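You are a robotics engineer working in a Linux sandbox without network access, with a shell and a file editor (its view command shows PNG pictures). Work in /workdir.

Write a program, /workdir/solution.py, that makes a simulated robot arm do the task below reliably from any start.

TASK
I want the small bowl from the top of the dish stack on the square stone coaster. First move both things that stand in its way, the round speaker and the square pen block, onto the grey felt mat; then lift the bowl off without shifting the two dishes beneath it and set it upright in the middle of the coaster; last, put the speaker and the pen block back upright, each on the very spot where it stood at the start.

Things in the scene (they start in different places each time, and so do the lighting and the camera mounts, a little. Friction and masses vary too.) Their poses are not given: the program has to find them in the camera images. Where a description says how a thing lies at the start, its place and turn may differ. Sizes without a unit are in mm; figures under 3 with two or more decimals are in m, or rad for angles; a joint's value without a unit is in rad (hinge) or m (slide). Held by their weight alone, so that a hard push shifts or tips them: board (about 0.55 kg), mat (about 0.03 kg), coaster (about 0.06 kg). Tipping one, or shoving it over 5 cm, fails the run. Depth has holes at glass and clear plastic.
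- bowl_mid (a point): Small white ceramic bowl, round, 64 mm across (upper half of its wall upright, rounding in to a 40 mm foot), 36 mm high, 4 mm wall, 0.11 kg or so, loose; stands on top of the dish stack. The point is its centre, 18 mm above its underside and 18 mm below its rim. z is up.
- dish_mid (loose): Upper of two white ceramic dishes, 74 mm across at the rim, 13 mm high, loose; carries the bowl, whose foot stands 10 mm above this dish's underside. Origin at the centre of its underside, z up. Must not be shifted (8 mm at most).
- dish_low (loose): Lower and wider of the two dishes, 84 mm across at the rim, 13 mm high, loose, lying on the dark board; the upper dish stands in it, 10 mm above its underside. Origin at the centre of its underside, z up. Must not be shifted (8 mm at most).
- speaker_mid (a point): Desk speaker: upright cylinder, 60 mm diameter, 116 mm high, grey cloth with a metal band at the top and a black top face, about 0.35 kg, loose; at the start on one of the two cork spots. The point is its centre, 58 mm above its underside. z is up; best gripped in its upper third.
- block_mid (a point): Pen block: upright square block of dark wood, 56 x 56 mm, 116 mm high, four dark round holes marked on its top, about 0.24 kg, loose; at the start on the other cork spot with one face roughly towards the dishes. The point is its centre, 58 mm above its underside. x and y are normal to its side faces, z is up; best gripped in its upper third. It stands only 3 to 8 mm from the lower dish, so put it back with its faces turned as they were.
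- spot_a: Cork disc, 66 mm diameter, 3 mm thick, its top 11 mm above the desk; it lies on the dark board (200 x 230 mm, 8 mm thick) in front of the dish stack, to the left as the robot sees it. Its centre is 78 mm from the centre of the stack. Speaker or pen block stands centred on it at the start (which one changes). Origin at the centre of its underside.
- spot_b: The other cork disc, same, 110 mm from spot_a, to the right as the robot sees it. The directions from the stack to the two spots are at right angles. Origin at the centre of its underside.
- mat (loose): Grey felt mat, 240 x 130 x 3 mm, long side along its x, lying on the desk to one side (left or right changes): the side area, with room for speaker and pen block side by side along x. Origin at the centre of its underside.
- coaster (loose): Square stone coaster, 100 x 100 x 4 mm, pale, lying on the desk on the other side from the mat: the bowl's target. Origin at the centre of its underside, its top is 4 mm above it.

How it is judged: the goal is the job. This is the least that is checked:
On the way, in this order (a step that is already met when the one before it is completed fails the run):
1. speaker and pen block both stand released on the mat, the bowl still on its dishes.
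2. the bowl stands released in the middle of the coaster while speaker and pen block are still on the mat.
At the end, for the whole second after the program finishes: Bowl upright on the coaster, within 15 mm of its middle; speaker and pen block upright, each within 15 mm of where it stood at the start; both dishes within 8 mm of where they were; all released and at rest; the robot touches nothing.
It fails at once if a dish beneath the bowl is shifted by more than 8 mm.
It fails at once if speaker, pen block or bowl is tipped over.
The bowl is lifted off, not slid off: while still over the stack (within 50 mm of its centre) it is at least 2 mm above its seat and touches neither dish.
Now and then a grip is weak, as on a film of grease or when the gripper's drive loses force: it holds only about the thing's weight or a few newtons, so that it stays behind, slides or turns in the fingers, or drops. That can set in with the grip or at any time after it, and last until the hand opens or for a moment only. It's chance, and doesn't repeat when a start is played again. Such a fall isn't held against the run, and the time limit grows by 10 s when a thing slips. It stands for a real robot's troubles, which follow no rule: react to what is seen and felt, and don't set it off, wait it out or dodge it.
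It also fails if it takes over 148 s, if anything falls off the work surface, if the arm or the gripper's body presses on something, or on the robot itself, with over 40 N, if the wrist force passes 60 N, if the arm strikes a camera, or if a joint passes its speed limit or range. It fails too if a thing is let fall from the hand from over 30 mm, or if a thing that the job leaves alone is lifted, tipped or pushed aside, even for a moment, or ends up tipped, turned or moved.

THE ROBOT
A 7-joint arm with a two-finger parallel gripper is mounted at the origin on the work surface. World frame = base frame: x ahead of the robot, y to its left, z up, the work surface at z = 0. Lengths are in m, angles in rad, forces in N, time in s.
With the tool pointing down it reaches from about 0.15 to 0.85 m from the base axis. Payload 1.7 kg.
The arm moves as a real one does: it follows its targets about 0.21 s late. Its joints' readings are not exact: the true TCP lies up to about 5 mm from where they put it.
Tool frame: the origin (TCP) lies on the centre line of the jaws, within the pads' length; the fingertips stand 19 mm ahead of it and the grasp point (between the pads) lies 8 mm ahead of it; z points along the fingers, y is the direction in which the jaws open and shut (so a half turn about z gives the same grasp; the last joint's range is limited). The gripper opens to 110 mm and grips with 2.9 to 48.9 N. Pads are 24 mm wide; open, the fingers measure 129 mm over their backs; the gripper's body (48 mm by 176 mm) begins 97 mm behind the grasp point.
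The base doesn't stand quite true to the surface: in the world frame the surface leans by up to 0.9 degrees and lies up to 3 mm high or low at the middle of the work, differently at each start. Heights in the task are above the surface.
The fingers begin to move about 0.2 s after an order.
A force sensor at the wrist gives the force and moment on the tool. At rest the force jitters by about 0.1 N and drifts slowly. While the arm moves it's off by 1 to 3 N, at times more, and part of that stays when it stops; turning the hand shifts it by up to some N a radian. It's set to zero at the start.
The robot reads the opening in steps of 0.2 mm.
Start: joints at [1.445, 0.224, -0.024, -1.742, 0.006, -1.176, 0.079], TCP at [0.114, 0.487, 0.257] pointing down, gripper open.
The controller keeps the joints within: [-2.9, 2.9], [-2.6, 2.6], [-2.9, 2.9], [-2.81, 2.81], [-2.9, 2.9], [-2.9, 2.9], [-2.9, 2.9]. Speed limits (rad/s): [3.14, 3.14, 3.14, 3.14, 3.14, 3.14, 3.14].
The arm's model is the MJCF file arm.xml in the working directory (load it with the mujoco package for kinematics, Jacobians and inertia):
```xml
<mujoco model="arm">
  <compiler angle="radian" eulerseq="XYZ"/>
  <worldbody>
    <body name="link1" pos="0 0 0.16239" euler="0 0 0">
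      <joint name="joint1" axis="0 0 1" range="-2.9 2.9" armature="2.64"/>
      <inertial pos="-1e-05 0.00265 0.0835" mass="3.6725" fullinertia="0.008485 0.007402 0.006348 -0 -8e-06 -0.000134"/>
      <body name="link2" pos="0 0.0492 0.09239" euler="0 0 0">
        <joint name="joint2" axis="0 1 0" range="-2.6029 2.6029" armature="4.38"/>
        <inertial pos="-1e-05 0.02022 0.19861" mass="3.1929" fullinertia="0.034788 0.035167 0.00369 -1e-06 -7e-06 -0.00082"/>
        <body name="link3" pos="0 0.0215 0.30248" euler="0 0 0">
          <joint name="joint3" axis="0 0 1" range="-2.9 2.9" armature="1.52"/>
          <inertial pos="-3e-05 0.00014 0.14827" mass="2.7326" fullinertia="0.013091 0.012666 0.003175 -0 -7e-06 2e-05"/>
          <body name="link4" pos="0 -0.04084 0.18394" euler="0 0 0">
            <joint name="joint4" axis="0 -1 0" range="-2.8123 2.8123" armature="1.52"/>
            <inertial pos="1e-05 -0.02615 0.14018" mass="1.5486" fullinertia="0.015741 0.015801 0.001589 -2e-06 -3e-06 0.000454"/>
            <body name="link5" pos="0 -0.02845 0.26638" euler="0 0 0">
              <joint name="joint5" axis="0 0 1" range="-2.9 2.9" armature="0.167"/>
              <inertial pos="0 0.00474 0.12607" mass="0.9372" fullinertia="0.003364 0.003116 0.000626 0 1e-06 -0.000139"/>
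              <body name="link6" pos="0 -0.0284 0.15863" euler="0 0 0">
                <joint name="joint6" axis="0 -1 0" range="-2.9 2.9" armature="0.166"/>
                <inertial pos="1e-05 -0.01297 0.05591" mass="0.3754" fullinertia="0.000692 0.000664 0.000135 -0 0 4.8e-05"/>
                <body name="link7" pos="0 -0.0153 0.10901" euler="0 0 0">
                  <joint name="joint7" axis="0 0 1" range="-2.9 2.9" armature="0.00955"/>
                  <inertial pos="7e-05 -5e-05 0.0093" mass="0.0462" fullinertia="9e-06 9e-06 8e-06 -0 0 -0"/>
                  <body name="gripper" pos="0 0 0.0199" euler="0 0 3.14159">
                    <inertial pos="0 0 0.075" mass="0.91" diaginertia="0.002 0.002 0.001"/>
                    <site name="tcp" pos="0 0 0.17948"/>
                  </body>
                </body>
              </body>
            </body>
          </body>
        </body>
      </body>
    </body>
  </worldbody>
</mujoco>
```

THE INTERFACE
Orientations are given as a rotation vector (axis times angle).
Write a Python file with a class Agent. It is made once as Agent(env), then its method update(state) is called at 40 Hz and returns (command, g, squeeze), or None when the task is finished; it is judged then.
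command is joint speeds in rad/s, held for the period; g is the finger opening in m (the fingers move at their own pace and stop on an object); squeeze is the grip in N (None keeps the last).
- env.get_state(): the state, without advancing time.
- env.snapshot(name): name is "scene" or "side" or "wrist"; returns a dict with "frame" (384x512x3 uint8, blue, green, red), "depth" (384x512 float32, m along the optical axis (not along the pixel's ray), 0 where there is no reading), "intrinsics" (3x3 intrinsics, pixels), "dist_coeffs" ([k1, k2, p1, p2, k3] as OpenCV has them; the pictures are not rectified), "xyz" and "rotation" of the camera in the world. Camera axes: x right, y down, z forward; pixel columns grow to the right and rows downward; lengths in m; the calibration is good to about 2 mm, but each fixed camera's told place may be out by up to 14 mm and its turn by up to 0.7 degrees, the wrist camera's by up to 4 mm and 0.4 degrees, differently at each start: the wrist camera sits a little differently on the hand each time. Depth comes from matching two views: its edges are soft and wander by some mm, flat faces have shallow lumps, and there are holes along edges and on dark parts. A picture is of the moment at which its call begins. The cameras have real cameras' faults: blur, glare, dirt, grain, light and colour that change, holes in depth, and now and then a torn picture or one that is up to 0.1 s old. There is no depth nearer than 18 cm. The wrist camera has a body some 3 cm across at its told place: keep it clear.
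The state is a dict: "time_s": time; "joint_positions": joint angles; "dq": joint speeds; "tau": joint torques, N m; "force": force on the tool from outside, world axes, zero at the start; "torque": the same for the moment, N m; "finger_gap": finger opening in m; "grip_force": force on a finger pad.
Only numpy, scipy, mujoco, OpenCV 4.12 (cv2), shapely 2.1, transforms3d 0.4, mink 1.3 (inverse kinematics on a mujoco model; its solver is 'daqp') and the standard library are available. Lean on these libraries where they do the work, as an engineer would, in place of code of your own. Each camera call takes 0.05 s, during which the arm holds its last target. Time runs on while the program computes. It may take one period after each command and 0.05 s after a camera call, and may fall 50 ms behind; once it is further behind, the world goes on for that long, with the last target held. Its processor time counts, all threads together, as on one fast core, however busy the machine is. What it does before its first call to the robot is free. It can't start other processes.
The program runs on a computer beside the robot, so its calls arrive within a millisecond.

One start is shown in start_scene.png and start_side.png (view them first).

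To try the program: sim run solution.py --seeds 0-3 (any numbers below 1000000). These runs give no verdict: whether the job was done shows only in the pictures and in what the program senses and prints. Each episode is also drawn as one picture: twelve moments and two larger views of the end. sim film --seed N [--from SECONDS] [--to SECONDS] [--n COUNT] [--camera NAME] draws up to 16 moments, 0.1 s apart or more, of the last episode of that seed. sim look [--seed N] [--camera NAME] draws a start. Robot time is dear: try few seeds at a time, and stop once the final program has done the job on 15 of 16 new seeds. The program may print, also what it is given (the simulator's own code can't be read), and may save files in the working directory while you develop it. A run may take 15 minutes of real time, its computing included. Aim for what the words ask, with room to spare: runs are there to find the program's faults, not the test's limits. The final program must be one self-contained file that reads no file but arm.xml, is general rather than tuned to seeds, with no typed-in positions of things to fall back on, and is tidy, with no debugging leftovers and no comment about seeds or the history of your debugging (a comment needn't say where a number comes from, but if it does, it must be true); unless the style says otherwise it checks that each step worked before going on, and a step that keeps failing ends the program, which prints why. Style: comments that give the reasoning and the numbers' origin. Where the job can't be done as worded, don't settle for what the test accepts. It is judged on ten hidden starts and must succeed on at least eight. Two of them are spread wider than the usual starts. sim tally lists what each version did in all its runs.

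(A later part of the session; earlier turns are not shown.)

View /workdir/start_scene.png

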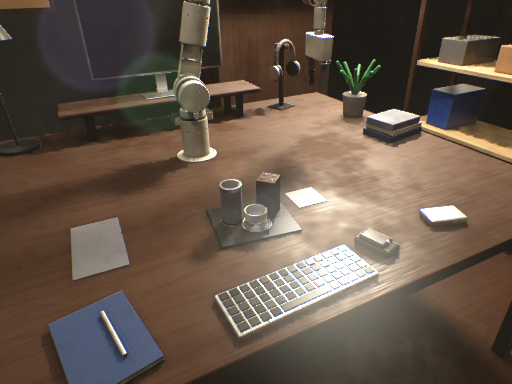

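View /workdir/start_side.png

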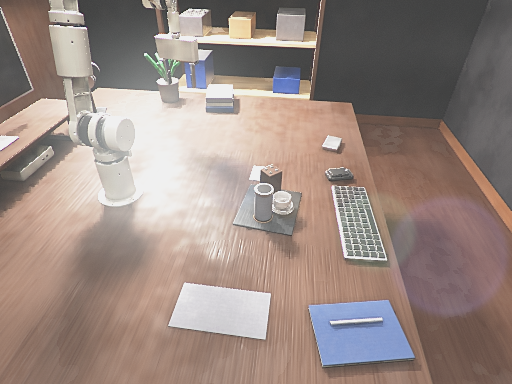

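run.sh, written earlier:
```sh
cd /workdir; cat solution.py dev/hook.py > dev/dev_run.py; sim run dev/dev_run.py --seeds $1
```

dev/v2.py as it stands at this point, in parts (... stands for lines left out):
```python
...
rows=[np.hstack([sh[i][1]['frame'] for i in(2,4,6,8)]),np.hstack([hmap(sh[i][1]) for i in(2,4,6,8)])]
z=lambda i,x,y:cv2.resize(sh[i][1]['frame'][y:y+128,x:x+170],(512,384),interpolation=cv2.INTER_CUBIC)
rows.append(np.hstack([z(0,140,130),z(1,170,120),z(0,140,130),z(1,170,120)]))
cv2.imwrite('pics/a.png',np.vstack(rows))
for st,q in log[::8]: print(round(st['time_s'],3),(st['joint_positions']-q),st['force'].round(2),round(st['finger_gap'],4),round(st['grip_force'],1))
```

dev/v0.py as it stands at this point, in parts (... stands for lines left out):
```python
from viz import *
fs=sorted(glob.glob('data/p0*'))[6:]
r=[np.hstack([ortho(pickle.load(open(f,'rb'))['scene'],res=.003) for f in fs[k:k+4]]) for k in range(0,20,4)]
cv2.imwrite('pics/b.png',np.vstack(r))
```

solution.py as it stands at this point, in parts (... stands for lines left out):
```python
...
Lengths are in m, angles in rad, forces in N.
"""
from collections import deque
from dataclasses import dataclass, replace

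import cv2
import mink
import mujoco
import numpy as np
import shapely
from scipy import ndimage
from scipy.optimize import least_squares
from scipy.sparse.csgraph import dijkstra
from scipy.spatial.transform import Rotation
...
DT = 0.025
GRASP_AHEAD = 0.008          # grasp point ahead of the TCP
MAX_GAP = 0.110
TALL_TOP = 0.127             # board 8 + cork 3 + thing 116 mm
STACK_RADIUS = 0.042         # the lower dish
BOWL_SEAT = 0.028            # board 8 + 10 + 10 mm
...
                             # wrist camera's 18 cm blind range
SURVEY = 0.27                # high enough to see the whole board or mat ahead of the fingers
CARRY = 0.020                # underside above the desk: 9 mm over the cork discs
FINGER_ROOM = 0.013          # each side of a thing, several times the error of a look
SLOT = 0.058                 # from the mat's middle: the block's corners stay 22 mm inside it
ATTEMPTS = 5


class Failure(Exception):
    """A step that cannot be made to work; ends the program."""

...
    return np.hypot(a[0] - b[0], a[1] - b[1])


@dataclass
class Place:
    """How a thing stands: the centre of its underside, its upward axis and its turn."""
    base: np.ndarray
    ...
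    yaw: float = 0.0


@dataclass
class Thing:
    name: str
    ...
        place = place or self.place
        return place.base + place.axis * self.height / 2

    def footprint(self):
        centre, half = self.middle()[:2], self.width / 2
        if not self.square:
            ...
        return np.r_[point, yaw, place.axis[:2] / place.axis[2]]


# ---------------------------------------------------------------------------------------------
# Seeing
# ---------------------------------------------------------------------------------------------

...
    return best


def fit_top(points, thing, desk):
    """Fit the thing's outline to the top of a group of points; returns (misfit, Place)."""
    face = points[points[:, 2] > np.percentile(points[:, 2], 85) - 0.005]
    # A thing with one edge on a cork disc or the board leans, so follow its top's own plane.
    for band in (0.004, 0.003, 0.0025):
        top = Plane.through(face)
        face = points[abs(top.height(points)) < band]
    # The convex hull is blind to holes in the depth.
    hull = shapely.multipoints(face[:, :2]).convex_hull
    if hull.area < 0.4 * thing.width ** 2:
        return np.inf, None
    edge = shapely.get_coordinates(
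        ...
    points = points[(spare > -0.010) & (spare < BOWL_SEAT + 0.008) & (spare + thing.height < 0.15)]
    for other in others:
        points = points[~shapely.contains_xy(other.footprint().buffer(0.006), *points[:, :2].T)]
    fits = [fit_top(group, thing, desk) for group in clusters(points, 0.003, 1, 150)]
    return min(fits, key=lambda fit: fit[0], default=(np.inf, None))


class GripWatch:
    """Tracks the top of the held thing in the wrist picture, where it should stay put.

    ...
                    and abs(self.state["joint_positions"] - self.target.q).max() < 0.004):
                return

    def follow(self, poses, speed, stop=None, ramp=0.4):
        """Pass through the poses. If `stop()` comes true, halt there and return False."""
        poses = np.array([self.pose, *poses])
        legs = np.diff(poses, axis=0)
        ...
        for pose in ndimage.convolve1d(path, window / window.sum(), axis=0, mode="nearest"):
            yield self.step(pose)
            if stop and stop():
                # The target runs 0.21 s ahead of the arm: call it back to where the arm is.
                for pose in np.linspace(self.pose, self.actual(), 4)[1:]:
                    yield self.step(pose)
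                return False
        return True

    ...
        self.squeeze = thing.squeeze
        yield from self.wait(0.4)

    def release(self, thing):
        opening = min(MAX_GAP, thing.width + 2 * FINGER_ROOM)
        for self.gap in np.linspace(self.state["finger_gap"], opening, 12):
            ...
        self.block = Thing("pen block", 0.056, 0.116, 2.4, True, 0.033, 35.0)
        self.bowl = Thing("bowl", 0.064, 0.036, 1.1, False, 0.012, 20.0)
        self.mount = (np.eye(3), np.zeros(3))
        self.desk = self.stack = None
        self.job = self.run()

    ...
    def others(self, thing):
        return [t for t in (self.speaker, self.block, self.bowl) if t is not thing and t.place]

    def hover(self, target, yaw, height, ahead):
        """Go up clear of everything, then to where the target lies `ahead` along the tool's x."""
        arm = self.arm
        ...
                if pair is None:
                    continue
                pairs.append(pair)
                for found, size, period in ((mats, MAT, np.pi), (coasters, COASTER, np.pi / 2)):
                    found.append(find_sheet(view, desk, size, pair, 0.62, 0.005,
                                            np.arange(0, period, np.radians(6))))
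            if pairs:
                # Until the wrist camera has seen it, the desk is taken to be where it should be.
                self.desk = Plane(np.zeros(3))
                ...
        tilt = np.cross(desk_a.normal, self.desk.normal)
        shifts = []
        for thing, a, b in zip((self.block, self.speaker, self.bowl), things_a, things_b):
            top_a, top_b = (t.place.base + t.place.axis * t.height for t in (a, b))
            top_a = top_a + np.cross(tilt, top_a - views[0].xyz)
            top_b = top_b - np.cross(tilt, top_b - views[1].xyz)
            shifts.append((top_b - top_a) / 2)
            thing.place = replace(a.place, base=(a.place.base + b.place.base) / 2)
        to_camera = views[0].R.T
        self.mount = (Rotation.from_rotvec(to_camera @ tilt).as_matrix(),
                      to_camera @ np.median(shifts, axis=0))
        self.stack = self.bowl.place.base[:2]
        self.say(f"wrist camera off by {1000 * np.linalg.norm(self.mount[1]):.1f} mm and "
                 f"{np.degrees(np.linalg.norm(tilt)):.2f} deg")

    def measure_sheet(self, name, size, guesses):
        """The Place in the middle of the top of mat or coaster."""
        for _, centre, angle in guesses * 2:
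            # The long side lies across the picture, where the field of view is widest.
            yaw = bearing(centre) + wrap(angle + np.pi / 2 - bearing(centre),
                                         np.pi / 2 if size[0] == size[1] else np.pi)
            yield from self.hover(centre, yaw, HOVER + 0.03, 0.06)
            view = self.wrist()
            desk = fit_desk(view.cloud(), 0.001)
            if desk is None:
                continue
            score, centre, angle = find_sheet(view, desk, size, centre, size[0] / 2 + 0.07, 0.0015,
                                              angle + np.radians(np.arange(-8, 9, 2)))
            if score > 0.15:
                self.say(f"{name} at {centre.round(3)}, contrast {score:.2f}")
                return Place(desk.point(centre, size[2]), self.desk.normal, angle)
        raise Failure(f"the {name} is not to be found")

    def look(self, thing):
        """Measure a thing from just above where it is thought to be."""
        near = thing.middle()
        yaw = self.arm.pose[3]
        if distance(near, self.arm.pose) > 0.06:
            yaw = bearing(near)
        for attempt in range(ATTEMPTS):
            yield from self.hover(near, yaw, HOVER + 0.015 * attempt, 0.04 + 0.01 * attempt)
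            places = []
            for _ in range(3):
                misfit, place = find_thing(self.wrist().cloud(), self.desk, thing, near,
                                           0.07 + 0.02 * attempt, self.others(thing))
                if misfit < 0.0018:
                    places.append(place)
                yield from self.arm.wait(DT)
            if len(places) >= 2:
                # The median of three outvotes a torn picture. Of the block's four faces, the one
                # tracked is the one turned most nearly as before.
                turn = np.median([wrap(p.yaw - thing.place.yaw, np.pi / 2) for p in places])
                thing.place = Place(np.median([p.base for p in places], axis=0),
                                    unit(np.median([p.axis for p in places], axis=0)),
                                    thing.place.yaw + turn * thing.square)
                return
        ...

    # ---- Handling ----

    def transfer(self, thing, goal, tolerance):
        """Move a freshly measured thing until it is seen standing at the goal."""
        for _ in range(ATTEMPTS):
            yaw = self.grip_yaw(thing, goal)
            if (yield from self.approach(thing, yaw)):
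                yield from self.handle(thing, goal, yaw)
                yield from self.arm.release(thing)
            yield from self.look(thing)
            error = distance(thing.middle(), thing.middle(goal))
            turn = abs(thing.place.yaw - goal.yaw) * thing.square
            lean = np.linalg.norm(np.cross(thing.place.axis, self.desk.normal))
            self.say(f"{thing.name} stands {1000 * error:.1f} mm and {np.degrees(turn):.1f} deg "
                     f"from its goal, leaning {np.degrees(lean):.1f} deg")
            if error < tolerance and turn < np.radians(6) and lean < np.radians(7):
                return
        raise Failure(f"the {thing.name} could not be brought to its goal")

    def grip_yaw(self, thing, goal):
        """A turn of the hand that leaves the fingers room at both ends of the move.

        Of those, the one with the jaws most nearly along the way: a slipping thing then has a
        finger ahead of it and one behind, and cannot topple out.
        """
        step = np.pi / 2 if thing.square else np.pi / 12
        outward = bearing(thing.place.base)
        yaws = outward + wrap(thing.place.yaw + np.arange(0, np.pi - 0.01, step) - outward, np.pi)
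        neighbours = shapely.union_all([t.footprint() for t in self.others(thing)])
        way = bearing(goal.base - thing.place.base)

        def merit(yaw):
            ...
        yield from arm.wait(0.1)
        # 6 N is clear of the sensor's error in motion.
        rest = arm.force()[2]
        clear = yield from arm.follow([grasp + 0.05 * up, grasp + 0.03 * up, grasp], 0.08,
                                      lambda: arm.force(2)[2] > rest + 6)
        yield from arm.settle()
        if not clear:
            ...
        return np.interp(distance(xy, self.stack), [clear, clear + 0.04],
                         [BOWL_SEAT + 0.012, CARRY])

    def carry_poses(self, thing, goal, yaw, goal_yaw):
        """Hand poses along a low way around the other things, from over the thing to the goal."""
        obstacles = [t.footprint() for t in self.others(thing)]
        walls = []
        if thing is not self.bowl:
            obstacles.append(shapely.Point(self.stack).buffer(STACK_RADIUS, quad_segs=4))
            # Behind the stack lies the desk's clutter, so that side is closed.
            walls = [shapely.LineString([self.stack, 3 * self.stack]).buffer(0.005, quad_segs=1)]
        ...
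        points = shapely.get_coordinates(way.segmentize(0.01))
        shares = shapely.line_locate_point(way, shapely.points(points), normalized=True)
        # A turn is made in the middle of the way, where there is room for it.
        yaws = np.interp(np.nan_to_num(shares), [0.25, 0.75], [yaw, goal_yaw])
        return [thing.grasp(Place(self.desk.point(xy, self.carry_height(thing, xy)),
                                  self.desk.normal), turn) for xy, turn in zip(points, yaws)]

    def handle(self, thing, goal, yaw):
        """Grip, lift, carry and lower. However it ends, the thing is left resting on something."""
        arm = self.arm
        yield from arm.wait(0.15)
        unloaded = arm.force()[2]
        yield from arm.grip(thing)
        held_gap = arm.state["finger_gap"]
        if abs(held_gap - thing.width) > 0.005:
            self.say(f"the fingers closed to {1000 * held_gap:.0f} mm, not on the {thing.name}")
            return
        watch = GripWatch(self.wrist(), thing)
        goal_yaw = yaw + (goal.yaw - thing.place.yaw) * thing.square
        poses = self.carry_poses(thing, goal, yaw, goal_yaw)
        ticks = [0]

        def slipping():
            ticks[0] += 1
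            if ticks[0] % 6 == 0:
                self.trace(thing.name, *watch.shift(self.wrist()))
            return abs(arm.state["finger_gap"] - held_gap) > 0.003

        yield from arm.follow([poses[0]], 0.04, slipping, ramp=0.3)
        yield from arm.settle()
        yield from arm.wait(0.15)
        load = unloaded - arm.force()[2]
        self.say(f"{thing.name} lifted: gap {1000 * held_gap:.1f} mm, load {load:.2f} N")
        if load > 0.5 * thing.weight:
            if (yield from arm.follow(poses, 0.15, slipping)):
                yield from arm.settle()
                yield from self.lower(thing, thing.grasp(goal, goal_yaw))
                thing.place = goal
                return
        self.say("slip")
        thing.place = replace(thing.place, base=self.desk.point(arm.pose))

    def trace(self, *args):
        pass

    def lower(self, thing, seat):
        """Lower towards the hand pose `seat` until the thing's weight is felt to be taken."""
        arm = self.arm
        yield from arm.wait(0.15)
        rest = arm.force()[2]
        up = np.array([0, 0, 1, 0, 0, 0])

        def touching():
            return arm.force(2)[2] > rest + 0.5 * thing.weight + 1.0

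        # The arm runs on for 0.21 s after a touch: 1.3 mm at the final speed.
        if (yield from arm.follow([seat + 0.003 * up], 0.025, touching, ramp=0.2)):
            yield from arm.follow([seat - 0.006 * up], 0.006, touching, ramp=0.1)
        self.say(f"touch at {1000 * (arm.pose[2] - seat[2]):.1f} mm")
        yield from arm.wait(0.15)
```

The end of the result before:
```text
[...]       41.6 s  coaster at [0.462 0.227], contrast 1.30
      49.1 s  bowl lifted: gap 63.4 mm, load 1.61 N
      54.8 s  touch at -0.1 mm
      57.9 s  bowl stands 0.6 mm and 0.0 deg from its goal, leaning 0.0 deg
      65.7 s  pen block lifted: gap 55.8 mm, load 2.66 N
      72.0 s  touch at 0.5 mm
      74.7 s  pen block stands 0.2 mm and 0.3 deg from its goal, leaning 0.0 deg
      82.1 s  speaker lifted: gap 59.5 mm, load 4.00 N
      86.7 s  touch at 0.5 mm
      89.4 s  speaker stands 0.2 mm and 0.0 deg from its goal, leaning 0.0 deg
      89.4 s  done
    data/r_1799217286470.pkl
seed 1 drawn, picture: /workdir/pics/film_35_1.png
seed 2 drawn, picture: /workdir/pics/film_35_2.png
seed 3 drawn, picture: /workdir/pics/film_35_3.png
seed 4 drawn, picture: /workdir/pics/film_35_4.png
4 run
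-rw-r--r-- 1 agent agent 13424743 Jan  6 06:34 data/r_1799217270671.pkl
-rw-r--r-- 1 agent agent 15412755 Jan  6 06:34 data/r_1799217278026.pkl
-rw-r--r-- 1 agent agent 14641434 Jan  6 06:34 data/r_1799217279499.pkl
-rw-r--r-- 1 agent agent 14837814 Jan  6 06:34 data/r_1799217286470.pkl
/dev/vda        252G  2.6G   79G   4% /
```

```bash
cd /workdir; cat > dev/an.py <<'E'
import sys,pickle,glob,cv2,numpy as np
np.set_printoptions(precision=2,suppress=True,linewidth=220)
def load(f): return pickle.load(open(f,'rb'))
def segs(d):
    held=np.array([l[2]==0 for l in d['log']]); e=np.flatnonzero(np.diff(held.astype(int))); return list(zip(e[::2],e[1::2]))
def plot(d,a,b,W=900,H=260):
    L=d['log'][a:b]; t=np.array([l[0]['time_s'] for l in L]); im=np.full((H,W,3),255,np.uint8)
    def ln(t_,y,lo,hi,c): cv2.polylines(im,[np.c_[(t_-t[0])/(t[-1]-t[0])*W,H-(y-lo)/(hi-lo)*H].astype(np.int32)],False,c,1,cv2.LINE_AA)
    F=np.array([l[0]['force'] for l in L]);F=F-F[0]; T=np.array([l[0]['torque'] for l in L]);T=T-T[0]
    for y in range(-6,5): ln(t[[0,-1]],np.array([y,y]),-7,5,(235,)*3 if y else (150,)*3)
    ln(t,F[:,0],-7,5,(180,180,255));ln(t,F[:,1],-7,5,(150,220,150));ln(t,F[:,2],-7,5,(255,0,0))
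    ln(t,T[:,0]*10,-7,5,(0,0,200));ln(t,T[:,1]*10,-7,5,(0,120,0))
    ln(t,np.array([l[0]['grip_force'] for l in L])/10,-7,5,(0,0,0))
    tr=np.array([(x[0],x[2],x[3]) for x in d['tr'] if t[0]<=x[0]<=t[-1]])
    if len(tr): ln(tr[:,0],tr[:,1]/2,-7,5,(255,0,255)); ln(tr[:,0],tr[:,2]*5,-7,5,(0,160,255))
    cv2.putText(im,'%.1f-%.1f'%(t[0],t[-1]),(5,H-8),0,.5,(0,0,0)); return im
if __name__=='__main__':
    fs=sorted(glob.glob('data/r_*'))
    cv2.imwrite('pics/a.png',np.hstack([np.vstack([plot(d,a-10,b+10) for a,b in segs(d)]) for d in map(load,fs[:2])]))
    rows=[]
    for f in fs:
        d=load(f); r=[]
        for a,b in segs(d):
            t0,t1=d['log'][a][0]['time_s'],d['log'][b][0]['time_s']
            tr=np.array([x[2:] for x in d['tr'] if t0<=x[0]<=t1]); print(tr[:,0].round().astype(int),tr[:,1].min().round(2))
            S=[s for s in d['shots'] if t0<=s[0]<=t1]
            if len(r)<6: r+=[cv2.imdecode(s[2]['frame'],1)[110:370,110:420] for s in(S[0],S[len(S)//2])]
        rows.append(np.hstack(r))
    cv2.imwrite('pics/b.png',np.vstack(rows))
E
python dev/an.py
```

View /workdir/pics/a.png

View /workdir/pics/b.png

```text
[0 0 0 0 0 0 0 0 0 0 0 0 0 0] 0.93
[0 0 0 0 0 0 0 0 0 0 0 0 0 0 0 0 0 0 0 0 0] 0.87
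[0 0 0 0 0 0 0 0 0 0 0 0 0 0 0 0 0 0 0 0 0 0 0 0 0 0] 0.85
[0 0 0 0 0 0 0 0 0 0 0 0 0 0 0 0 0 0 0 0 0 0 0] 0.86
[0 0 0 0 0 0 0 0 0 0 0 0 0 0 0] 0.9
[0 0 0 0 0 0 0 0 0 0 0 0 0 0 0 0 0 0] 0.94
[0 0 0 0 0 0 0 0 0 0 0 0 0 0 0 0 0 0 0 0 0 0 0 0] 0.82
[0 0 0 0 0 0 0 0 0 0 0 0 0 0 0 0 0 0 0 0 0] 0.94
[0 0 0 0 0 0 0 0 0 0 0 0 0 0 0 0 0 0 0 0 0 0 0 0 0] 0.82
[0 0 0 0 0 0 0 0 0 0 0 0 0 0 0 0 0 0 0] 0.93
[0 0 0 0 0 0 0 0 0 0 0 0 0 0 0 0 0 0] 0.89
[0 0 0 0 0 0 0 0 0 0 0 0 0 0 0 0 0 0 0 0 0 0 0 0 0 0] 0.84
[0 0 0 0 0 0 0 0 0 0 0 0 0 0 0 0 0 0 0 0 0 0] 0.83
[0 0 0 0 0 0 0 0 0 0 0 0 0 0 0 0 0 0 0 0 0 0 0 0 0 0 1 1] 0.82
[0 0 0 0 0 0 0 0 0 0 0 0 0 0 0 0 0 0 0] 0.88
[0 0 0 0 0 0 0 0 0 0 0 0 0 0 0 0 0 0] 0.93
[0 0 0 0 0 0 0 0 0 0 0 0 0 0 0 0 0 0 0 0 0 0 0 0 0 0 0] 0.88
[0 0 0 0 0 0 0 0 0 0 0 0 0 0 0 0 0 0 0 0 0 0] 0.84
[0 0 0 0 0 0 0 0 0 0 0 0 0 0 0 0 0 0 0 0 0 0 0 0 0 0 0 0] 0.88
[0 0 0 0 0 0 0 0 0 0 0 0 0 0 0 0 0 0 0] 0.95
```

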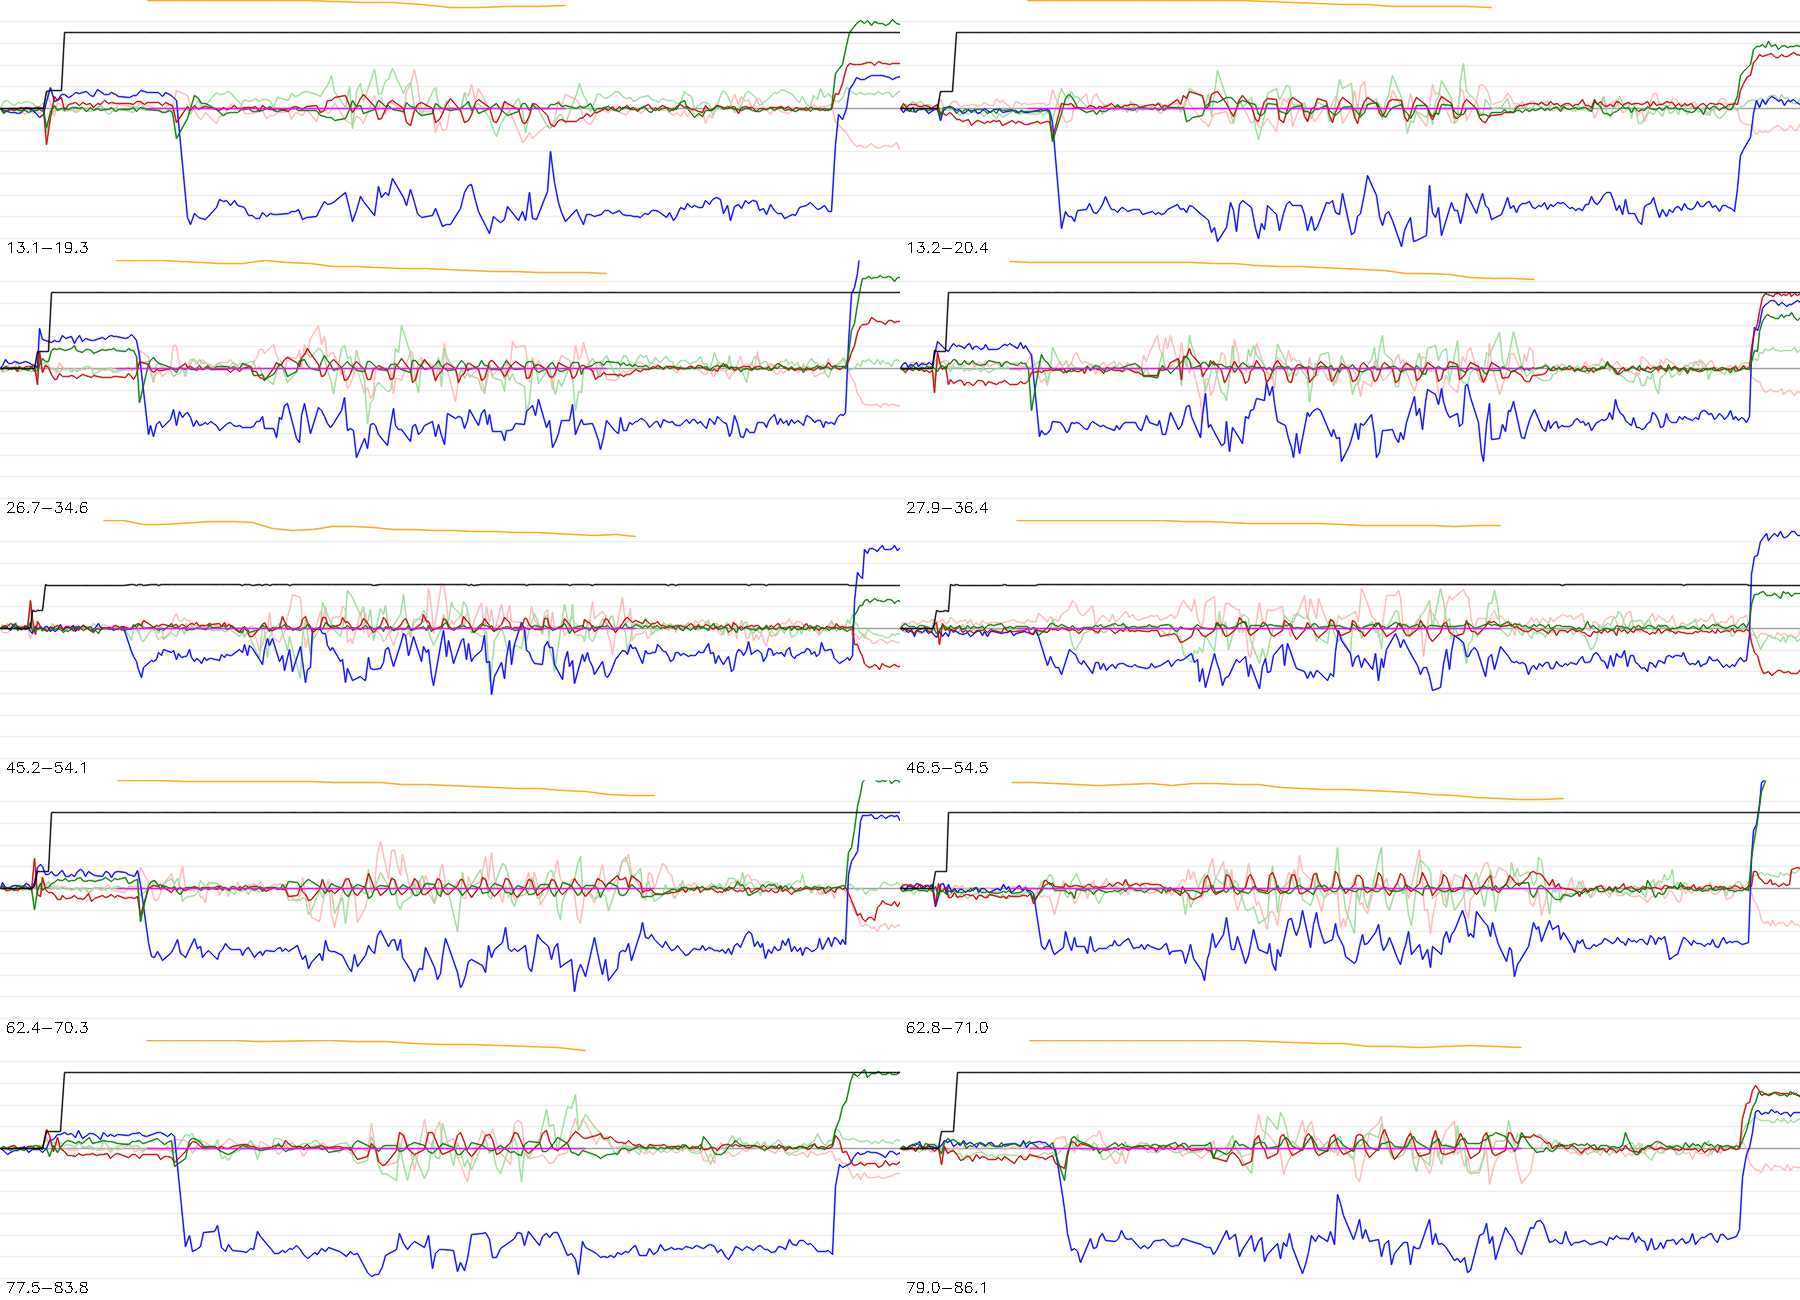

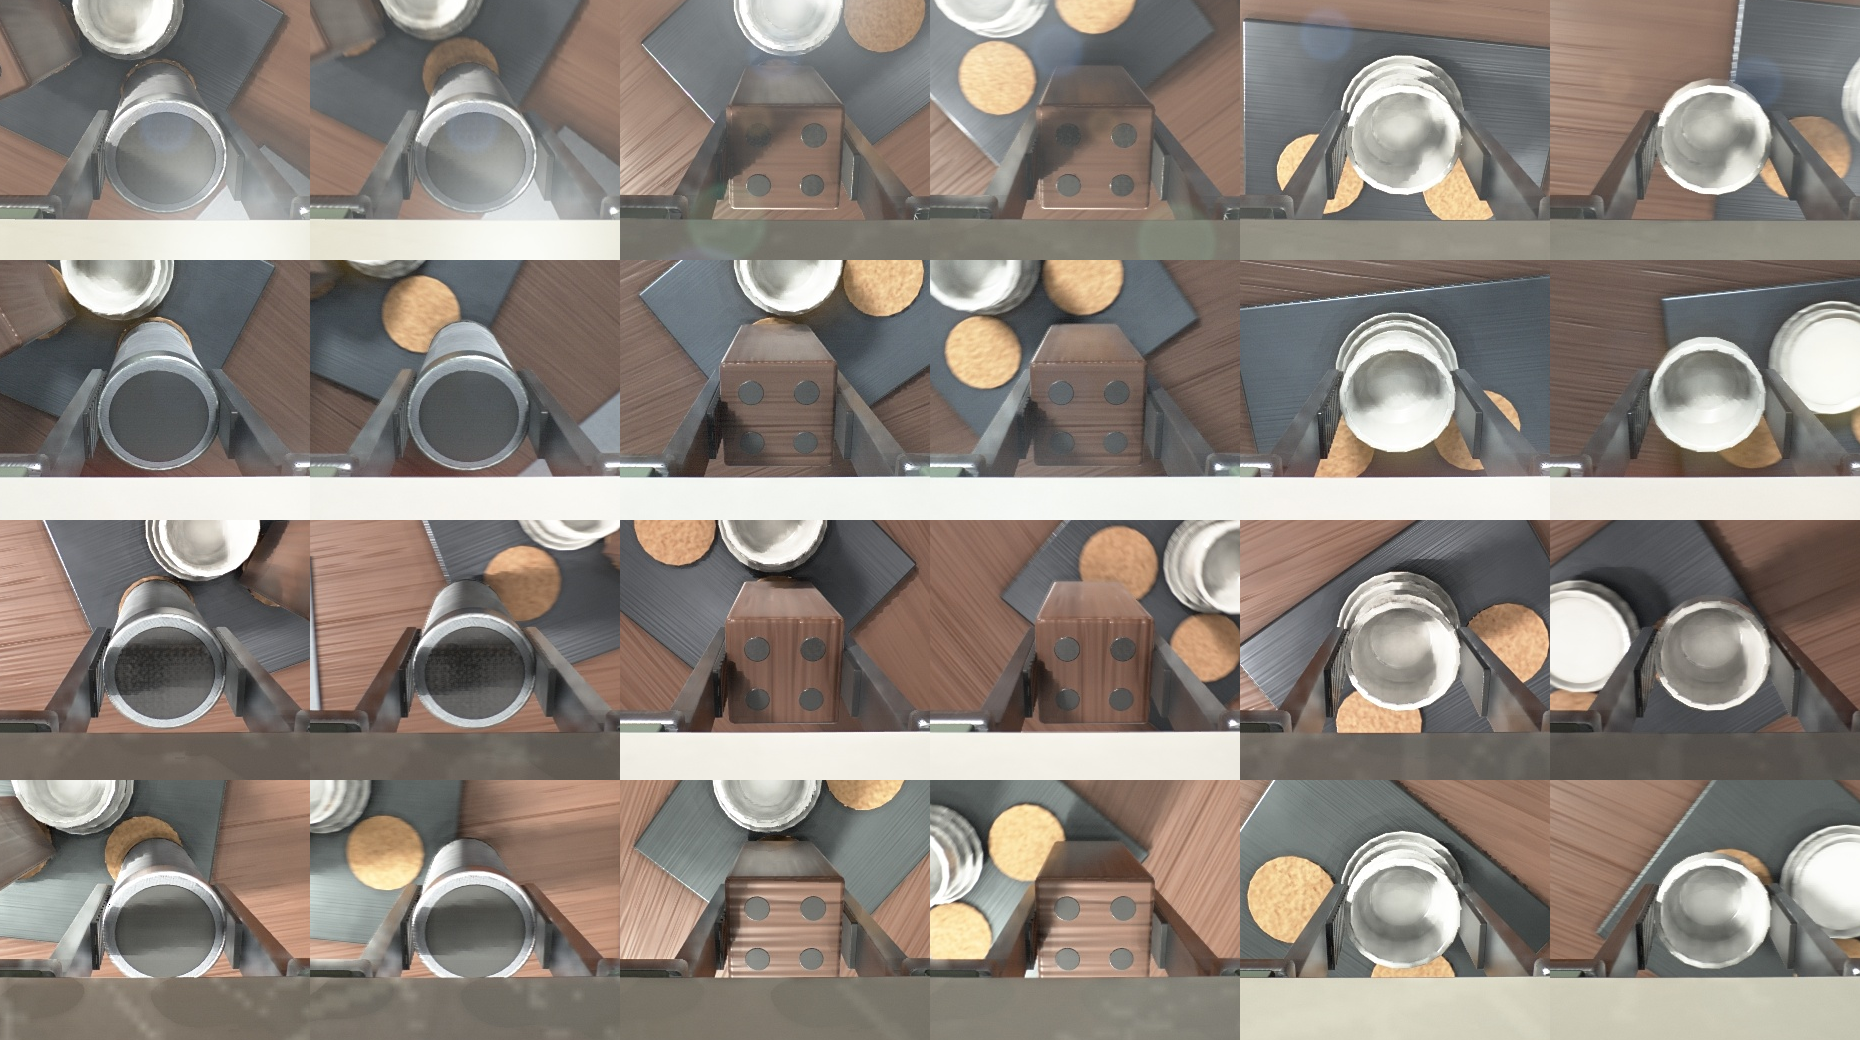

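```bash
cd /workdir; python - <<'E'
s=open('solution.py').read()
def rep(a,b):
    global s
    assert s.count(a)==1,(s.count(a),a)
    s=s.replace(a,b)
def between(a,b,new):
    global s
    i=s.index(a); j=s.index(b,i) if b else len(s); s=s[:i]+new+s[j:]

between('class GripWatch:','# ------------------------------------------------------------------','''class Hold:
    """Watches a grip through the finger gap, the pad force, the wrist moment and the camera.

    The wrist force is no help on the move, its error being as large as the things' weights. The
    held thing's top is too near for depth, but it should stay put in the picture, and 1 mm of
    slip moves it by about one pixel.
    """
    REACH = 24               # pixels searched, a little more than a fall from carrying height
    PERIODS = 6              # between pictures; each one holds the arm up for two more

    def __init__(self, arm, camera, thing):
        self.arm, self.camera, self.thing = arm, camera, thing
        self.gap = arm.state["finger_gap"]
        self.moment = None
        self.periods = 0
        view = camera()
        rim = heading(np.linspace(0, 2 * np.pi, 24)).T * thing.width / 2
        outline = view.pixels(thing.top() + np.c_[rim, np.zeros(len(rim))]).astype(np.int32)
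        mask = cv2.fillConvexPoly(np.zeros(view.depth.shape, np.uint8), outline, 1)
        x, y, w, h = cv2.boundingRect(mask)
        # The gripper's body, which never moves in the picture, may cover the lowest part.
        h = h * 4 // 5
        self.mask = mask[y:y + h, x:x + w].astype(np.float32)
        self.template = self.detail(view)[y:y + h, x:x + w]
        self.window = np.s_[y:y + h + 2 * self.REACH, x:x + w + 2 * self.REACH]

    @staticmethod
    def detail(view):
        """Band-passed brightness, in which grain, shadows and exposure matter little."""
        grey = np.log(view.frame.mean(2, dtype=np.float32) + 20)
        return cv2.GaussianBlur(grey, (0, 0), 1.2) - cv2.GaussianBlur(grey, (0, 0), 4)

    def shift(self):
        """Pixels by which the top has moved since the grip; infinite if it is not recognised."""
        window = np.pad(self.detail(self.camera()), self.REACH)[self.window]
        match = cv2.matchTemplate(window, self.template, cv2.TM_CCORR_NORMED, mask=self.mask)
        _, quality, _, (u, v) = cv2.minMaxLoc(np.nan_to_num(match, posinf=0, neginf=0))
        # A firm grip matches at about 0.8 or better.
        return np.hypot(u - self.REACH, v - self.REACH) if quality > 0.5 else np.inf

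    def empty(self):
        return self.arm.state["finger_gap"] < self.gap - 0.015

    def loose(self):
        state = self.arm.state
        return (abs(state["finger_gap"] - self.gap) > 0.002
                or state["grip_force"] < 0.5 * self.thing.squeeze)

    def dragging(self):
        """A free carry stays within about 0.1 N m; 1 N of drag on a tall thing adds 0.28."""
        return (self.moment is not None
                and np.linalg.norm((self.arm.state["torque"] - self.moment)[:2]) > 0.25)

    def alarm(self):
        """To be asked once a period."""
        self.periods += 1
        return (self.loose() or self.dragging()
                or (self.periods % self.PERIODS == 0 and self.shift() > 2.5))


''')
rep('''    def footprint(self):''','''    def top(self):
        return self.place.base + self.place.axis * self.height

    def footprint(self):''')
rep("top_a, top_b = (t.place.base + t.place.axis * t.height for t in (a, b))\n            top_a = top_a + np.cross(tilt, top_a - views[0].xyz)\n            top_b = top_b - np.cross(tilt, top_b - views[1].xyz)",
    "top_a = a.top() + np.cross(tilt, a.top() - views[0].xyz)\n            top_b = b.top() - np.cross(tilt, b.top() - views[1].xyz)")
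rep('''    def follow(self, poses, speed, stop=None, ramp=0.4):
        """Pass through the poses. If `stop()` comes true, halt there and return False."""''','''    def follow(self, poses, speed, stop=None, ramp=0.4, recall=1.0):
        """Pass through the poses. If `stop()` comes true, halt and return False.

        The target runs 0.21 s ahead of the arm, so to halt it is called back by the share `recall`
        of that lead: 1 undoes the overrun, 0.5 is about the shortest stop without backing up.
        """''')
rep('''                # The target runs 0.21 s ahead of the arm: call it back to where the arm is.
                for pose in np.linspace(self.pose, self.actual(), 4)[1:]:
                    yield self.step(pose)
''','''                halt = self.pose + recall * (self.actual() - self.pose)
                for pose in np.linspace(self.pose, halt, 3)[1:]:
                    yield self.step(pose)
''')
between('    def release(self, thing):','\n\n# -----','''    def release(self, opening, seconds):
        for self.gap in np.linspace(self.state["finger_gap"], opening, round(seconds / DT)):
            yield self.step(self.pose)
        yield from self.wait(0.3)
''')
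rep('''    fits = [fit_top(group, thing, desk) for group in clusters(points, 0.003, 1, 150)]
''','''    groups = []
    for group in clusters(points, 0.003, 1, 150):
        if np.ptp(group[:, :2], axis=0).max() > 0.09:
            # Wider than any one thing: two that stand close together.
            half = kmeans2(group[:, :2], 2, minit="++", seed=0)[1]
            groups += [group[half == 0], group[half == 1]]
        else:
            groups.append(group)
    fits = [fit_top(group, thing, desk) for group in groups]
''')
rep("from scipy.optimize","from scipy.cluster.vq import kmeans2\nfrom scipy.optimize")
rep('''        face = points[abs(top.height(points)) < band]
''','''        face = points[abs(top.height(points)) < band]
        if len(face) < 50:
            return np.inf, None
''')
rep('''def fit_top(points''','''def search_sheet(view, desk, size, centre):
    """Coarse search for mat or coaster, at any turn, over all the desk around `centre`."""
    return find_sheet(view, desk, size, centre, 0.62, 0.005,
                      np.arange(0, symmetry(size), np.radians(6)))


def symmetry(size):
    return np.pi / 2 if size[0] == size[1] else np.pi


def fit_top(points''')
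rep('''                for found, size, period in ((mats, MAT, np.pi), (coasters, COASTER, np.pi / 2)):
                    found.append(find_sheet(view, desk, size, pair, 0.62, 0.005,
                                            np.arange(0, period, np.radians(6))))
''','''                mats.append(search_sheet(view, desk, MAT, pair))
                coasters.append(search_sheet(view, desk, COASTER, pair))
''')
rep("self.desk = self.stack = None","self.desk = self.stack = self.board = None")
rep('''        self.stack = self.bowl.place.base[:2]
''','''        self.stack = self.bowl.place.base[:2]
        cloud = np.vstack([View(shot, self.mount).cloud() for shot in shots])
        level = cloud[(abs(self.desk.height(cloud) - BOARD_TOP) < 0.0025)
                      & (distance(cloud.T, pair) < 0.18)]
        board = max(clusters(level, 0.004, 1, 1), key=len)
        self.board = shapely.multipoints(board[::10, :2]).convex_hull
''')
rep("TALL_TOP =","BOARD_TOP = 0.008\nTALL_TOP =")
between('    def measure_sheet(','    def look(','''    def measure_sheet(self, name, size, guesses):
        """The Place in the middle of the top of mat or coaster."""
        for _, centre, angle in guesses:
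            if place := (yield from self.check_sheet(size, centre, angle)):
                return place
        # Glare or the tall things hid it from the fixed cameras: search both sides from above.
        for side in (1, -1):
            middle = self.stack + side * 0.28 * heading(bearing(self.stack) + np.pi / 2)
            yield from self.hover(middle, bearing(middle), SURVEY + 0.1, 0.08)
            _, centre, angle = search_sheet(self.wrist(), self.desk, size, middle)
            if place := (yield from self.check_sheet(size, centre, angle)):
                return place
        raise Failure(f"the {name} is not to be found")

    def check_sheet(self, size, centre, angle):
        """Measure mat or coaster from above a guess; None if it is not there."""
        # The long side lies across the picture, where the field of view is widest.
        yaw = bearing(centre) + wrap(angle + np.pi / 2 - bearing(centre), symmetry(size))
        yield from self.hover(centre, yaw, HOVER + 0.03, 0.06)
        found = []
        for _ in range(3):
            view = self.wrist()
            cloud = view.cloud()
            desk = fit_desk(cloud, 0.001)
            yield from self.arm.wait(DT)
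            if desk is None:
                continue
            score, at, turn = find_sheet(view, desk, size, centre, size[0] / 2 + 0.07, 0.0015,
                                         angle + np.radians(np.arange(-8, 9, 2)))
            # Bare desk and board are told from it by their height, unless glare left no depth.
            heights = desk.height(cloud[distance(cloud.T, at) < 0.4 * size[1]])
            if score > 0.15 and (len(heights) < 100 or abs(np.median(heights) - size[2]) < 0.0018):
                found.append([*desk.point(at, size[2]), turn])
        if len(found) < 2:
            return None
        *base, turn = np.median(found, axis=0)
        return Place(np.array(base), self.desk.normal, turn)

''')
rep("0.07 + 0.02 * attempt","0.09 + 0.02 * attempt")
between('    def transfer(','    def grip_yaw(','''    def transfer(self, thing, goal, tolerance):
        """Move a freshly measured thing until it is seen standing at the goal."""
        def lean(place):
            return np.degrees(np.arccos(min(1, place.axis @ self.desk.normal)))

        for _ in range(ATTEMPTS):
            yaw = self.grip_yaw(thing, goal)
            placed = ((yield from self.approach(thing, yaw))
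                      and (yield from self.handle(thing, goal, yaw)))
            yield from self.look(thing)
            error = distance(thing.middle(), thing.middle(goal))
            turn = np.degrees(abs(thing.place.yaw - goal.yaw)) * thing.square
            self.say(f"{thing.name} stands {1000 * error:.1f} mm and {turn:.1f} deg from its goal, "
                     f"leaning {lean(thing.place):.1f} deg (goal {lean(goal):.1f})")
            # On the edge of a cork disc a tall thing may rock over by 6 degrees, or 6 mm at its
            # middle. Setting it down again and again would not help: ask a little less next time.
            if error < tolerance and turn < 6 and lean(thing.place) < max(7, lean(goal) + 3):
                return
            if placed:
                tolerance = max(tolerance, 0.010)
        raise Failure(f"the {thing.name} could not be brought to its goal")

''')
rep('''        neighbours = shapely.union_all([t.footprint() for t in self.others(thing)])
''','''        neighbours = [t.footprint() for t in self.others(thing)]
        if thing is self.bowl and distance(thing.place.base, self.stack) > STACK_RADIUS:
            neighbours.append(self.dishes())
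        neighbours = shapely.union_all(neighbours)
''')
rep("obstacles.append(shapely.Point(self.stack).buffer(STACK_RADIUS, quad_segs=4))","obstacles.append(self.dishes())")
rep('''    def hover(self''','''    def dishes(self):
        return shapely.Point(self.stack).buffer(STACK_RADIUS, quad_segs=4)

    def hover(self''')
rep("[grasp + 0.05 * up, grasp + 0.03 * up, grasp], 0.08,\n                                      lambda","[grasp], 0.08, lambda")
rep('''    def carry_poses(self, thing, goal, yaw, goal_yaw):''','''    def carry_poses(self, thing, goal, yaw):''')
rep("[yaw, goal_yaw])\n        return [thing.grasp(Place(self.desk.point(xy, self.carry_height(thing, xy)),\n                                  self.desk.normal), turn) for xy, turn in zip(points, yaws)]",
"""
                         [yaw, yaw + (goal.yaw - thing.place.yaw) * thing.square])
        places = [Place(self.desk.point(xy, self.carry_height(thing, xy)), self.desk.normal)
                  for xy in points]
        return np.array([thing.grasp(place, turn) for place, turn in zip(places, yaws)])""")
s=s.replace("[0.25, 0.75], \n","[0.25, 0.75],\n")
between('    def handle(',None,'''    def handle(self, thing, goal, yaw):
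        """Grip, lift, carry, lower and let go; False if the thing had to be left on the way."""
        arm = self.arm
        poses = self.carry_poses(thing, goal, yaw)
        opening = thing.width + 2 * FINGER_ROOM
        yield from arm.wait(0.15)
        unloaded = arm.force()[2]
        yield from arm.grip(thing)
        if abs(arm.state["finger_gap"] - thing.width) > 0.005:
            self.say(f"the fingers closed to {1000 * arm.state['finger_gap']:.0f} mm, "
                     f"not on the {thing.name}")
            yield from arm.release(opening, 0.6)
            return False

        hold = Hold(arm, self.wrist, thing)
        for leg, speed in ((poses[:1], 0.04), (poses, CARRY_SPEED)):
            for alarms in count():
                arrived = yield from arm.follow(leg[nearest(leg, arm.pose):], speed, hold.alarm,
                                                recall=0.5)
                # At rest the wrist force is good enough to weigh the thing, and the better of two
                # pictures rules out a torn one.
                yield from arm.settle()
                shift = min(hold.shift(), hold.shift())
                yield from arm.wait(0.1)
                load = unloaded - arm.force(4)[2]
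                if shift > 2.5 or hold.loose() or hold.dragging() or alarms > ATTEMPTS:
                    self.say(f"the hold on the {thing.name} is not sound: moved {shift:.0f} px, "
                             f"load {load:.1f} N, grip {arm.state['grip_force']:.0f} N")
                    yield from self.recover(thing, hold, poses, shift, load)
                    return False
                hold.moment = arm.state["torque"]
                if arrived:
                    break

        # The goal's height is known to about 2 mm, so only the last 4 mm need be slow.
        seat = thing.grasp(goal, poses[-1, 3])
        yield from self.lower(thing, [(seat + 0.004 * UP, 0.025), (seat - 0.006 * UP, 0.006)])
        yield from arm.release(opening, 0.3)
        thing.place = goal
        return True

    def lower(self, thing, stages):
        """Go down by (pose, speed) stages until the thing's weight is felt to be taken."""
        arm = self.arm
        rest = arm.force(4)[2]

        def touching():
            # 1 N is for the sensor's error at these low speeds.
            return arm.force(2)[2] > rest + 0.5 * thing.weight + 1.0

        for pose, speed in stages:
            if not (yield from arm.follow([pose], speed, touching, ramp=0.15)):
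                break
        yield from arm.wait(0.15)

    def recover(self, thing, hold, poses, shift, load):
        """After a slip: see that the thing rests on something, then let go of it gently."""
        arm = self.arm
        # Up to 6 mm of slip leaves it clear of all it is carried over.
        hanging = shift < 6 and not hold.empty()
        if hanging and not hold.dragging():
            # It must not be stood on the board's edge or half on the dishes.
            level = [i for i, pose in enumerate(poses) if self.level_ground(thing, pose)]
            here = nearest(poses, arm.pose)
            there = min(level, key=lambda i: abs(i - here), default=here)
            if there != here:
                way = poses[np.linspace(here, there, abs(there - here) + 1, dtype=int)]
                yield from arm.follow(way, CARRY_SPEED, recall=0.5,
                                      stop=lambda: hold.empty() or hold.dragging())
                yield from arm.settle()
        if not hold.empty() and (hanging or load > 0.3 * thing.weight):
            on_stack = thing is self.bowl and distance(arm.pose, self.stack) < STACK_RADIUS
            floor = (self.desk.z(arm.pose) + BOWL_SEAT * on_stack
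                     + thing.height - thing.grip_depth - 0.003)
            yield from self.lower(thing, [(arm.pose + (floor - arm.pose[2]) * UP, 0.012)])
        # Opened wide and slowly, the fingers ease a tilted thing down instead of letting it swing.
        room = min(shapely.Point(arm.pose[:2]).distance(t.footprint()) for t in self.others(thing))
        opening = np.clip(2 * (room - 0.015), thing.width + 2 * FINGER_ROOM, MAX_GAP)
        yield from arm.release(opening, 1.0)
        thing.place = replace(thing.place, base=self.desk.point(arm.pose))

    def level_ground(self, thing, pose):
        if shapely.Point(pose[:2]).distance(self.board.exterior) < thing.width / 2 + 0.005:
            return False
        return not 0.005 < distance(pose, self.stack) < STACK_RADIUS + thing.width / 2
''')
rep("from dataclasses import dataclass, replace\n","from dataclasses import dataclass, replace\nfrom itertools import count\n")
rep("FINGER_ROOM = ","CARRY_SPEED = 0.11           # slow enough to stop within about 2 cm of a slip\nFINGER_ROOM = ")
rep("ATTEMPTS = 5\n","ATTEMPTS = 5\n\nUP = np.array([0, 0, 1, 0, 0, 0])    # straight up, as a change of hand pose (see Arm)\n")
rep('''@dataclass
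class Place:''','''def nearest(poses, pose):
    return int(np.argmin(distance(poses.T, pose)))


@dataclass
class Place:''')
open('solution.py','w').write(s)
h=open('dev/hook.py').read()
h+='''
_shift=Hold.shift
def _sh(s):
    r=_shift(s); s.camera.__self__.trace(s.thing.name,min(r,30),1); return r
Hold.shift=_sh
'''
open('dev/hook.py','w').write(h)
E
mkdir -p data/old; mv data/r_* data/old; bash dev/run.sh 5-12
```

```text
seed 5: ran (98.43 s, 0.43 s of it while the program computed)
  peaks (forces smoothed over 0.04 s; joint_speed as a share of its limit): {'wrist_N': 6.45, 'joint_speed': 0.63}
  printed:
       5.8 s  wrist camera off by 3.2 mm and 0.10 deg
      24.4 s  pen block stands 0.6 mm and 0.1 deg from its goal, leaning 0.0 deg (goal 0.0)
      42.4 s  speaker stands 0.9 mm and 0.0 deg from its goal, leaning 0.0 deg (goal 0.0)
      61.3 s  bowl stands 1.1 mm and 0.0 deg from its goal, leaning 0.0 deg (goal 0.0)
      79.9 s  speaker stands 0.5 mm and 0.0 deg from its goal, leaning 0.0 deg (goal 0.0)
      96.9 s  pen block stands 0.4 mm and 0.6 deg from its goal, leaning 0.0 deg (goal 0.0)
      96.9 s  done
    data/r_1799217845192.pkl
seed 6: ran (101.32 s, 0.54 s of it while the program computed)
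  peaks (forces smoothed over 0.04 s; joint_speed as a share of its limit): {'wrist_N': 4.9, 'joint_speed': 0.61}
  printed:
       6.3 s  wrist camera off by 0.6 mm and 0.17 deg
      26.0 s  speaker stands 0.6 mm and 0.0 deg from its goal, leaning 0.0 deg (goal 0.0)
      45.1 s  pen block stands 0.5 mm and 0.2 deg from its goal, leaning 0.0 deg (goal 0.0)
      64.0 s  bowl stands 0.3 mm and 0.0 deg from its goal, leaning 0.0 deg (goal 0.0)
      83.0 s  pen block stands 0.4 mm and 0.0 deg from its goal, leaning 0.0 deg (goal 0.0)
      99.8 s  speaker stands 0.8 mm and 0.0 deg from its goal, leaning 5.7 deg (goal 5.4)
      99.8 s  done
    data/r_1799217862289.pkl
seed 7: ran (101.72 s, 0.49 s of it while the program computed)
  peaks (forces smoothed over 0.04 s; joint_speed as a share of its limit): {'wrist_N': 5.22, 'joint_speed': 0.63}
  printed:
       5.9 s  wrist camera off by 2.9 mm and 0.15 deg
      25.3 s  pen block stands 1.0 mm and 0.1 deg from its goal, leaning 0.0 deg (goal 0.0)
      44.4 s  speaker stands 1.2 mm and 0.0 deg from its goal, leaning 0.0 deg (goal 0.0)
      63.1 s  bowl stands 1.1 mm and 0.0 deg from its goal, leaning 0.0 deg (goal 0.0)
      82.5 s  speaker stands 0.9 mm and 0.0 deg from its goal, leaning 0.0 deg (goal 0.0)
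     100.2 s  pen block stands 1.2 mm and 0.1 deg from its goal, leaning 0.0 deg (goal 0.0)
     100.2 s  done
    data/r_1799217861905.pkl
seed 8: ran (103.42 s, 0.68 s of it while the program computed)
  peaks (forces smoothed over 0.04 s; joint_speed as a share of its limit): {'wrist_N': 6.63, 'joint_speed': 0.63}
  printed:
       5.6 s  wrist camera off by 2.6 mm and 0.14 deg
      30.5 s  pen block stands 0.2 mm and 0.1 deg from its goal, leaning 0.0 deg (goal 0.0)
      47.4 s  speaker stands 0.5 mm and 0.0 deg from its goal, leaning 0.0 deg (goal 0.0)
      68.1 s  bowl stands 0.5 mm and 0.0 deg from its goal, leaning 0.0 deg (goal 0.0)
      85.7 s  speaker stands 0.9 mm and 0.0 deg from its goal, leaning 0.0 deg (goal 0.0)
     101.8 s  pen block stands 1.0 mm and 0.0 deg from its goal, leaning 0.0 deg (goal 0.0)
     101.8 s  done
    data/r_1799217865730.pkl
seed 9: ran (100.72 s, 0.47 s of it while the program computed)
  peaks (forces smoothed over 0.04 s; joint_speed as a share of its limit): {'wrist_N': 5.45, 'joint_speed': 0.62}
  printed:
       6.2 s  wrist camera off by 0.6 mm and 0.30 deg
      24.0 s  speaker stands 0.4 mm and 0.0 deg from its goal, leaning 0.0 deg (goal 0.0)
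      42.7 s  pen block stands 1.1 mm and 0.2 deg from its goal, leaning 0.0 deg (goal 0.0)
      64.3 s  bowl stands 0.6 mm and 0.0 deg from its goal, leaning 0.0 deg (goal 0.0)
      83.5 s  pen block stands 0.1 mm and 0.4 deg from its goal, leaning 0.0 deg (goal 0.0)
      99.2 s  speaker stands 0.3 mm and 0.0 deg from its goal, leaning 0.0 deg (goal 0.0)
      99.2 s  done
    data/r_1799218171877.pkl
seed 10: ran (99.27 s, 0.5 s of it while the program computed)
  peaks (forces smoothed over 0.04 s; joint_speed as a share of its limit): {'wrist_N': 4.67, 'joint_speed': 0.62}
  printed:
       6.0 s  wrist camera off by 3.7 mm and 0.24 deg
      24.9 s  pen block stands 0.3 mm and 0.2 deg from its goal, leaning 0.0 deg (goal 0.0)
      42.9 s  speaker stands 0.7 mm and 0.0 deg from its goal, leaning 0.0 deg (goal 0.0)
      63.2 s  bowl stands 0.7 mm and 0.0 deg from its goal, leaning 0.0 deg (goal 0.0)
      81.5 s  speaker stands 0.5 mm and 0.0 deg from its goal, leaning 0.0 deg (goal 0.0)
      97.8 s  pen block stands 0.4 mm and 0.7 deg from its goal, leaning 0.0 deg (goal 0.0)
      97.8 s  done
    data/r_1799218168082.pkl
seed 11: ran (97.77 s, 0.65 s of it while the program computed)
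  peaks (forces smoothed over 0.04 s; joint_speed as a share of its limit): {'wrist_N': 6.93, 'joint_speed': 0.63}
  printed:
       6.0 s  wrist camera off by 2.3 mm and 0.27 deg
      23.7 s  pen block stands 0.8 mm and 0.1 deg from its goal, leaning 0.0 deg (goal 0.0)
      41.7 s  speaker stands 0.6 mm and 0.0 deg from its goal, leaning 0.0 deg (goal 0.0)
      61.7 s  bowl stands 0.6 mm and 0.0 deg from its goal, leaning 0.0 deg (goal 0.0)
      80.3 s  speaker stands 0.7 mm and 0.0 deg from its goal, leaning 0.0 deg (goal 0.0)
      96.2 s  pen block stands 0.1 mm and 0.1 deg from its goal, leaning 0.0 deg (goal 0.0)
      96.2 s  done
    data/r_1799218167161.pkl
seed 12: ran (99.46 s, 0.46 s of it while the program computed)
  peaks (forces smoothed over 0.04 s; joint_speed as a share of its limit): {'wrist_N': 6.98, 'joint_speed': 0.63}
  printed:
       5.7 s  wrist camera off by 1.9 mm and 0.25 deg
      25.1 s  speaker stands 0.5 mm and 0.0 deg from its goal, leaning 0.0 deg (goal 0.0)
      42.9 s  pen block stands 0.2 mm and 0.0 deg from its goal, leaning 0.0 deg (goal 0.0)
      63.1 s  bowl stands 0.7 mm and 0.0 deg from its goal, leaning 0.0 deg (goal 0.0)
      81.5 s  pen block stands 0.7 mm and 0.1 deg from its goal, leaning 0.0 deg (goal 0.0)
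      98.0 s  speaker stands 0.5 mm and 0.0 deg from its goal, leaning 0.0 deg (goal 0.0)
      98.0 s  done
    data/r_1799218171971.pkl
seed 5 drawn, picture: /workdir/pics/film_43_5.png
seed 6 drawn, picture: /workdir/pics/film_43_6.png
seed 7 drawn, picture: /workdir/pics/film_43_7.png
seed 8 drawn, picture: /workdir/pics/film_43_8.png
seed 9 drawn, picture: /workdir/pics/film_43_9.png
seed 10 drawn, picture: /workdir/pics/film_43_10.png
seed 11 drawn, picture: /workdir/pics/film_43_11.png
seed 12 drawn, picture: /workdir/pics/film_43_12.png
8 run
```

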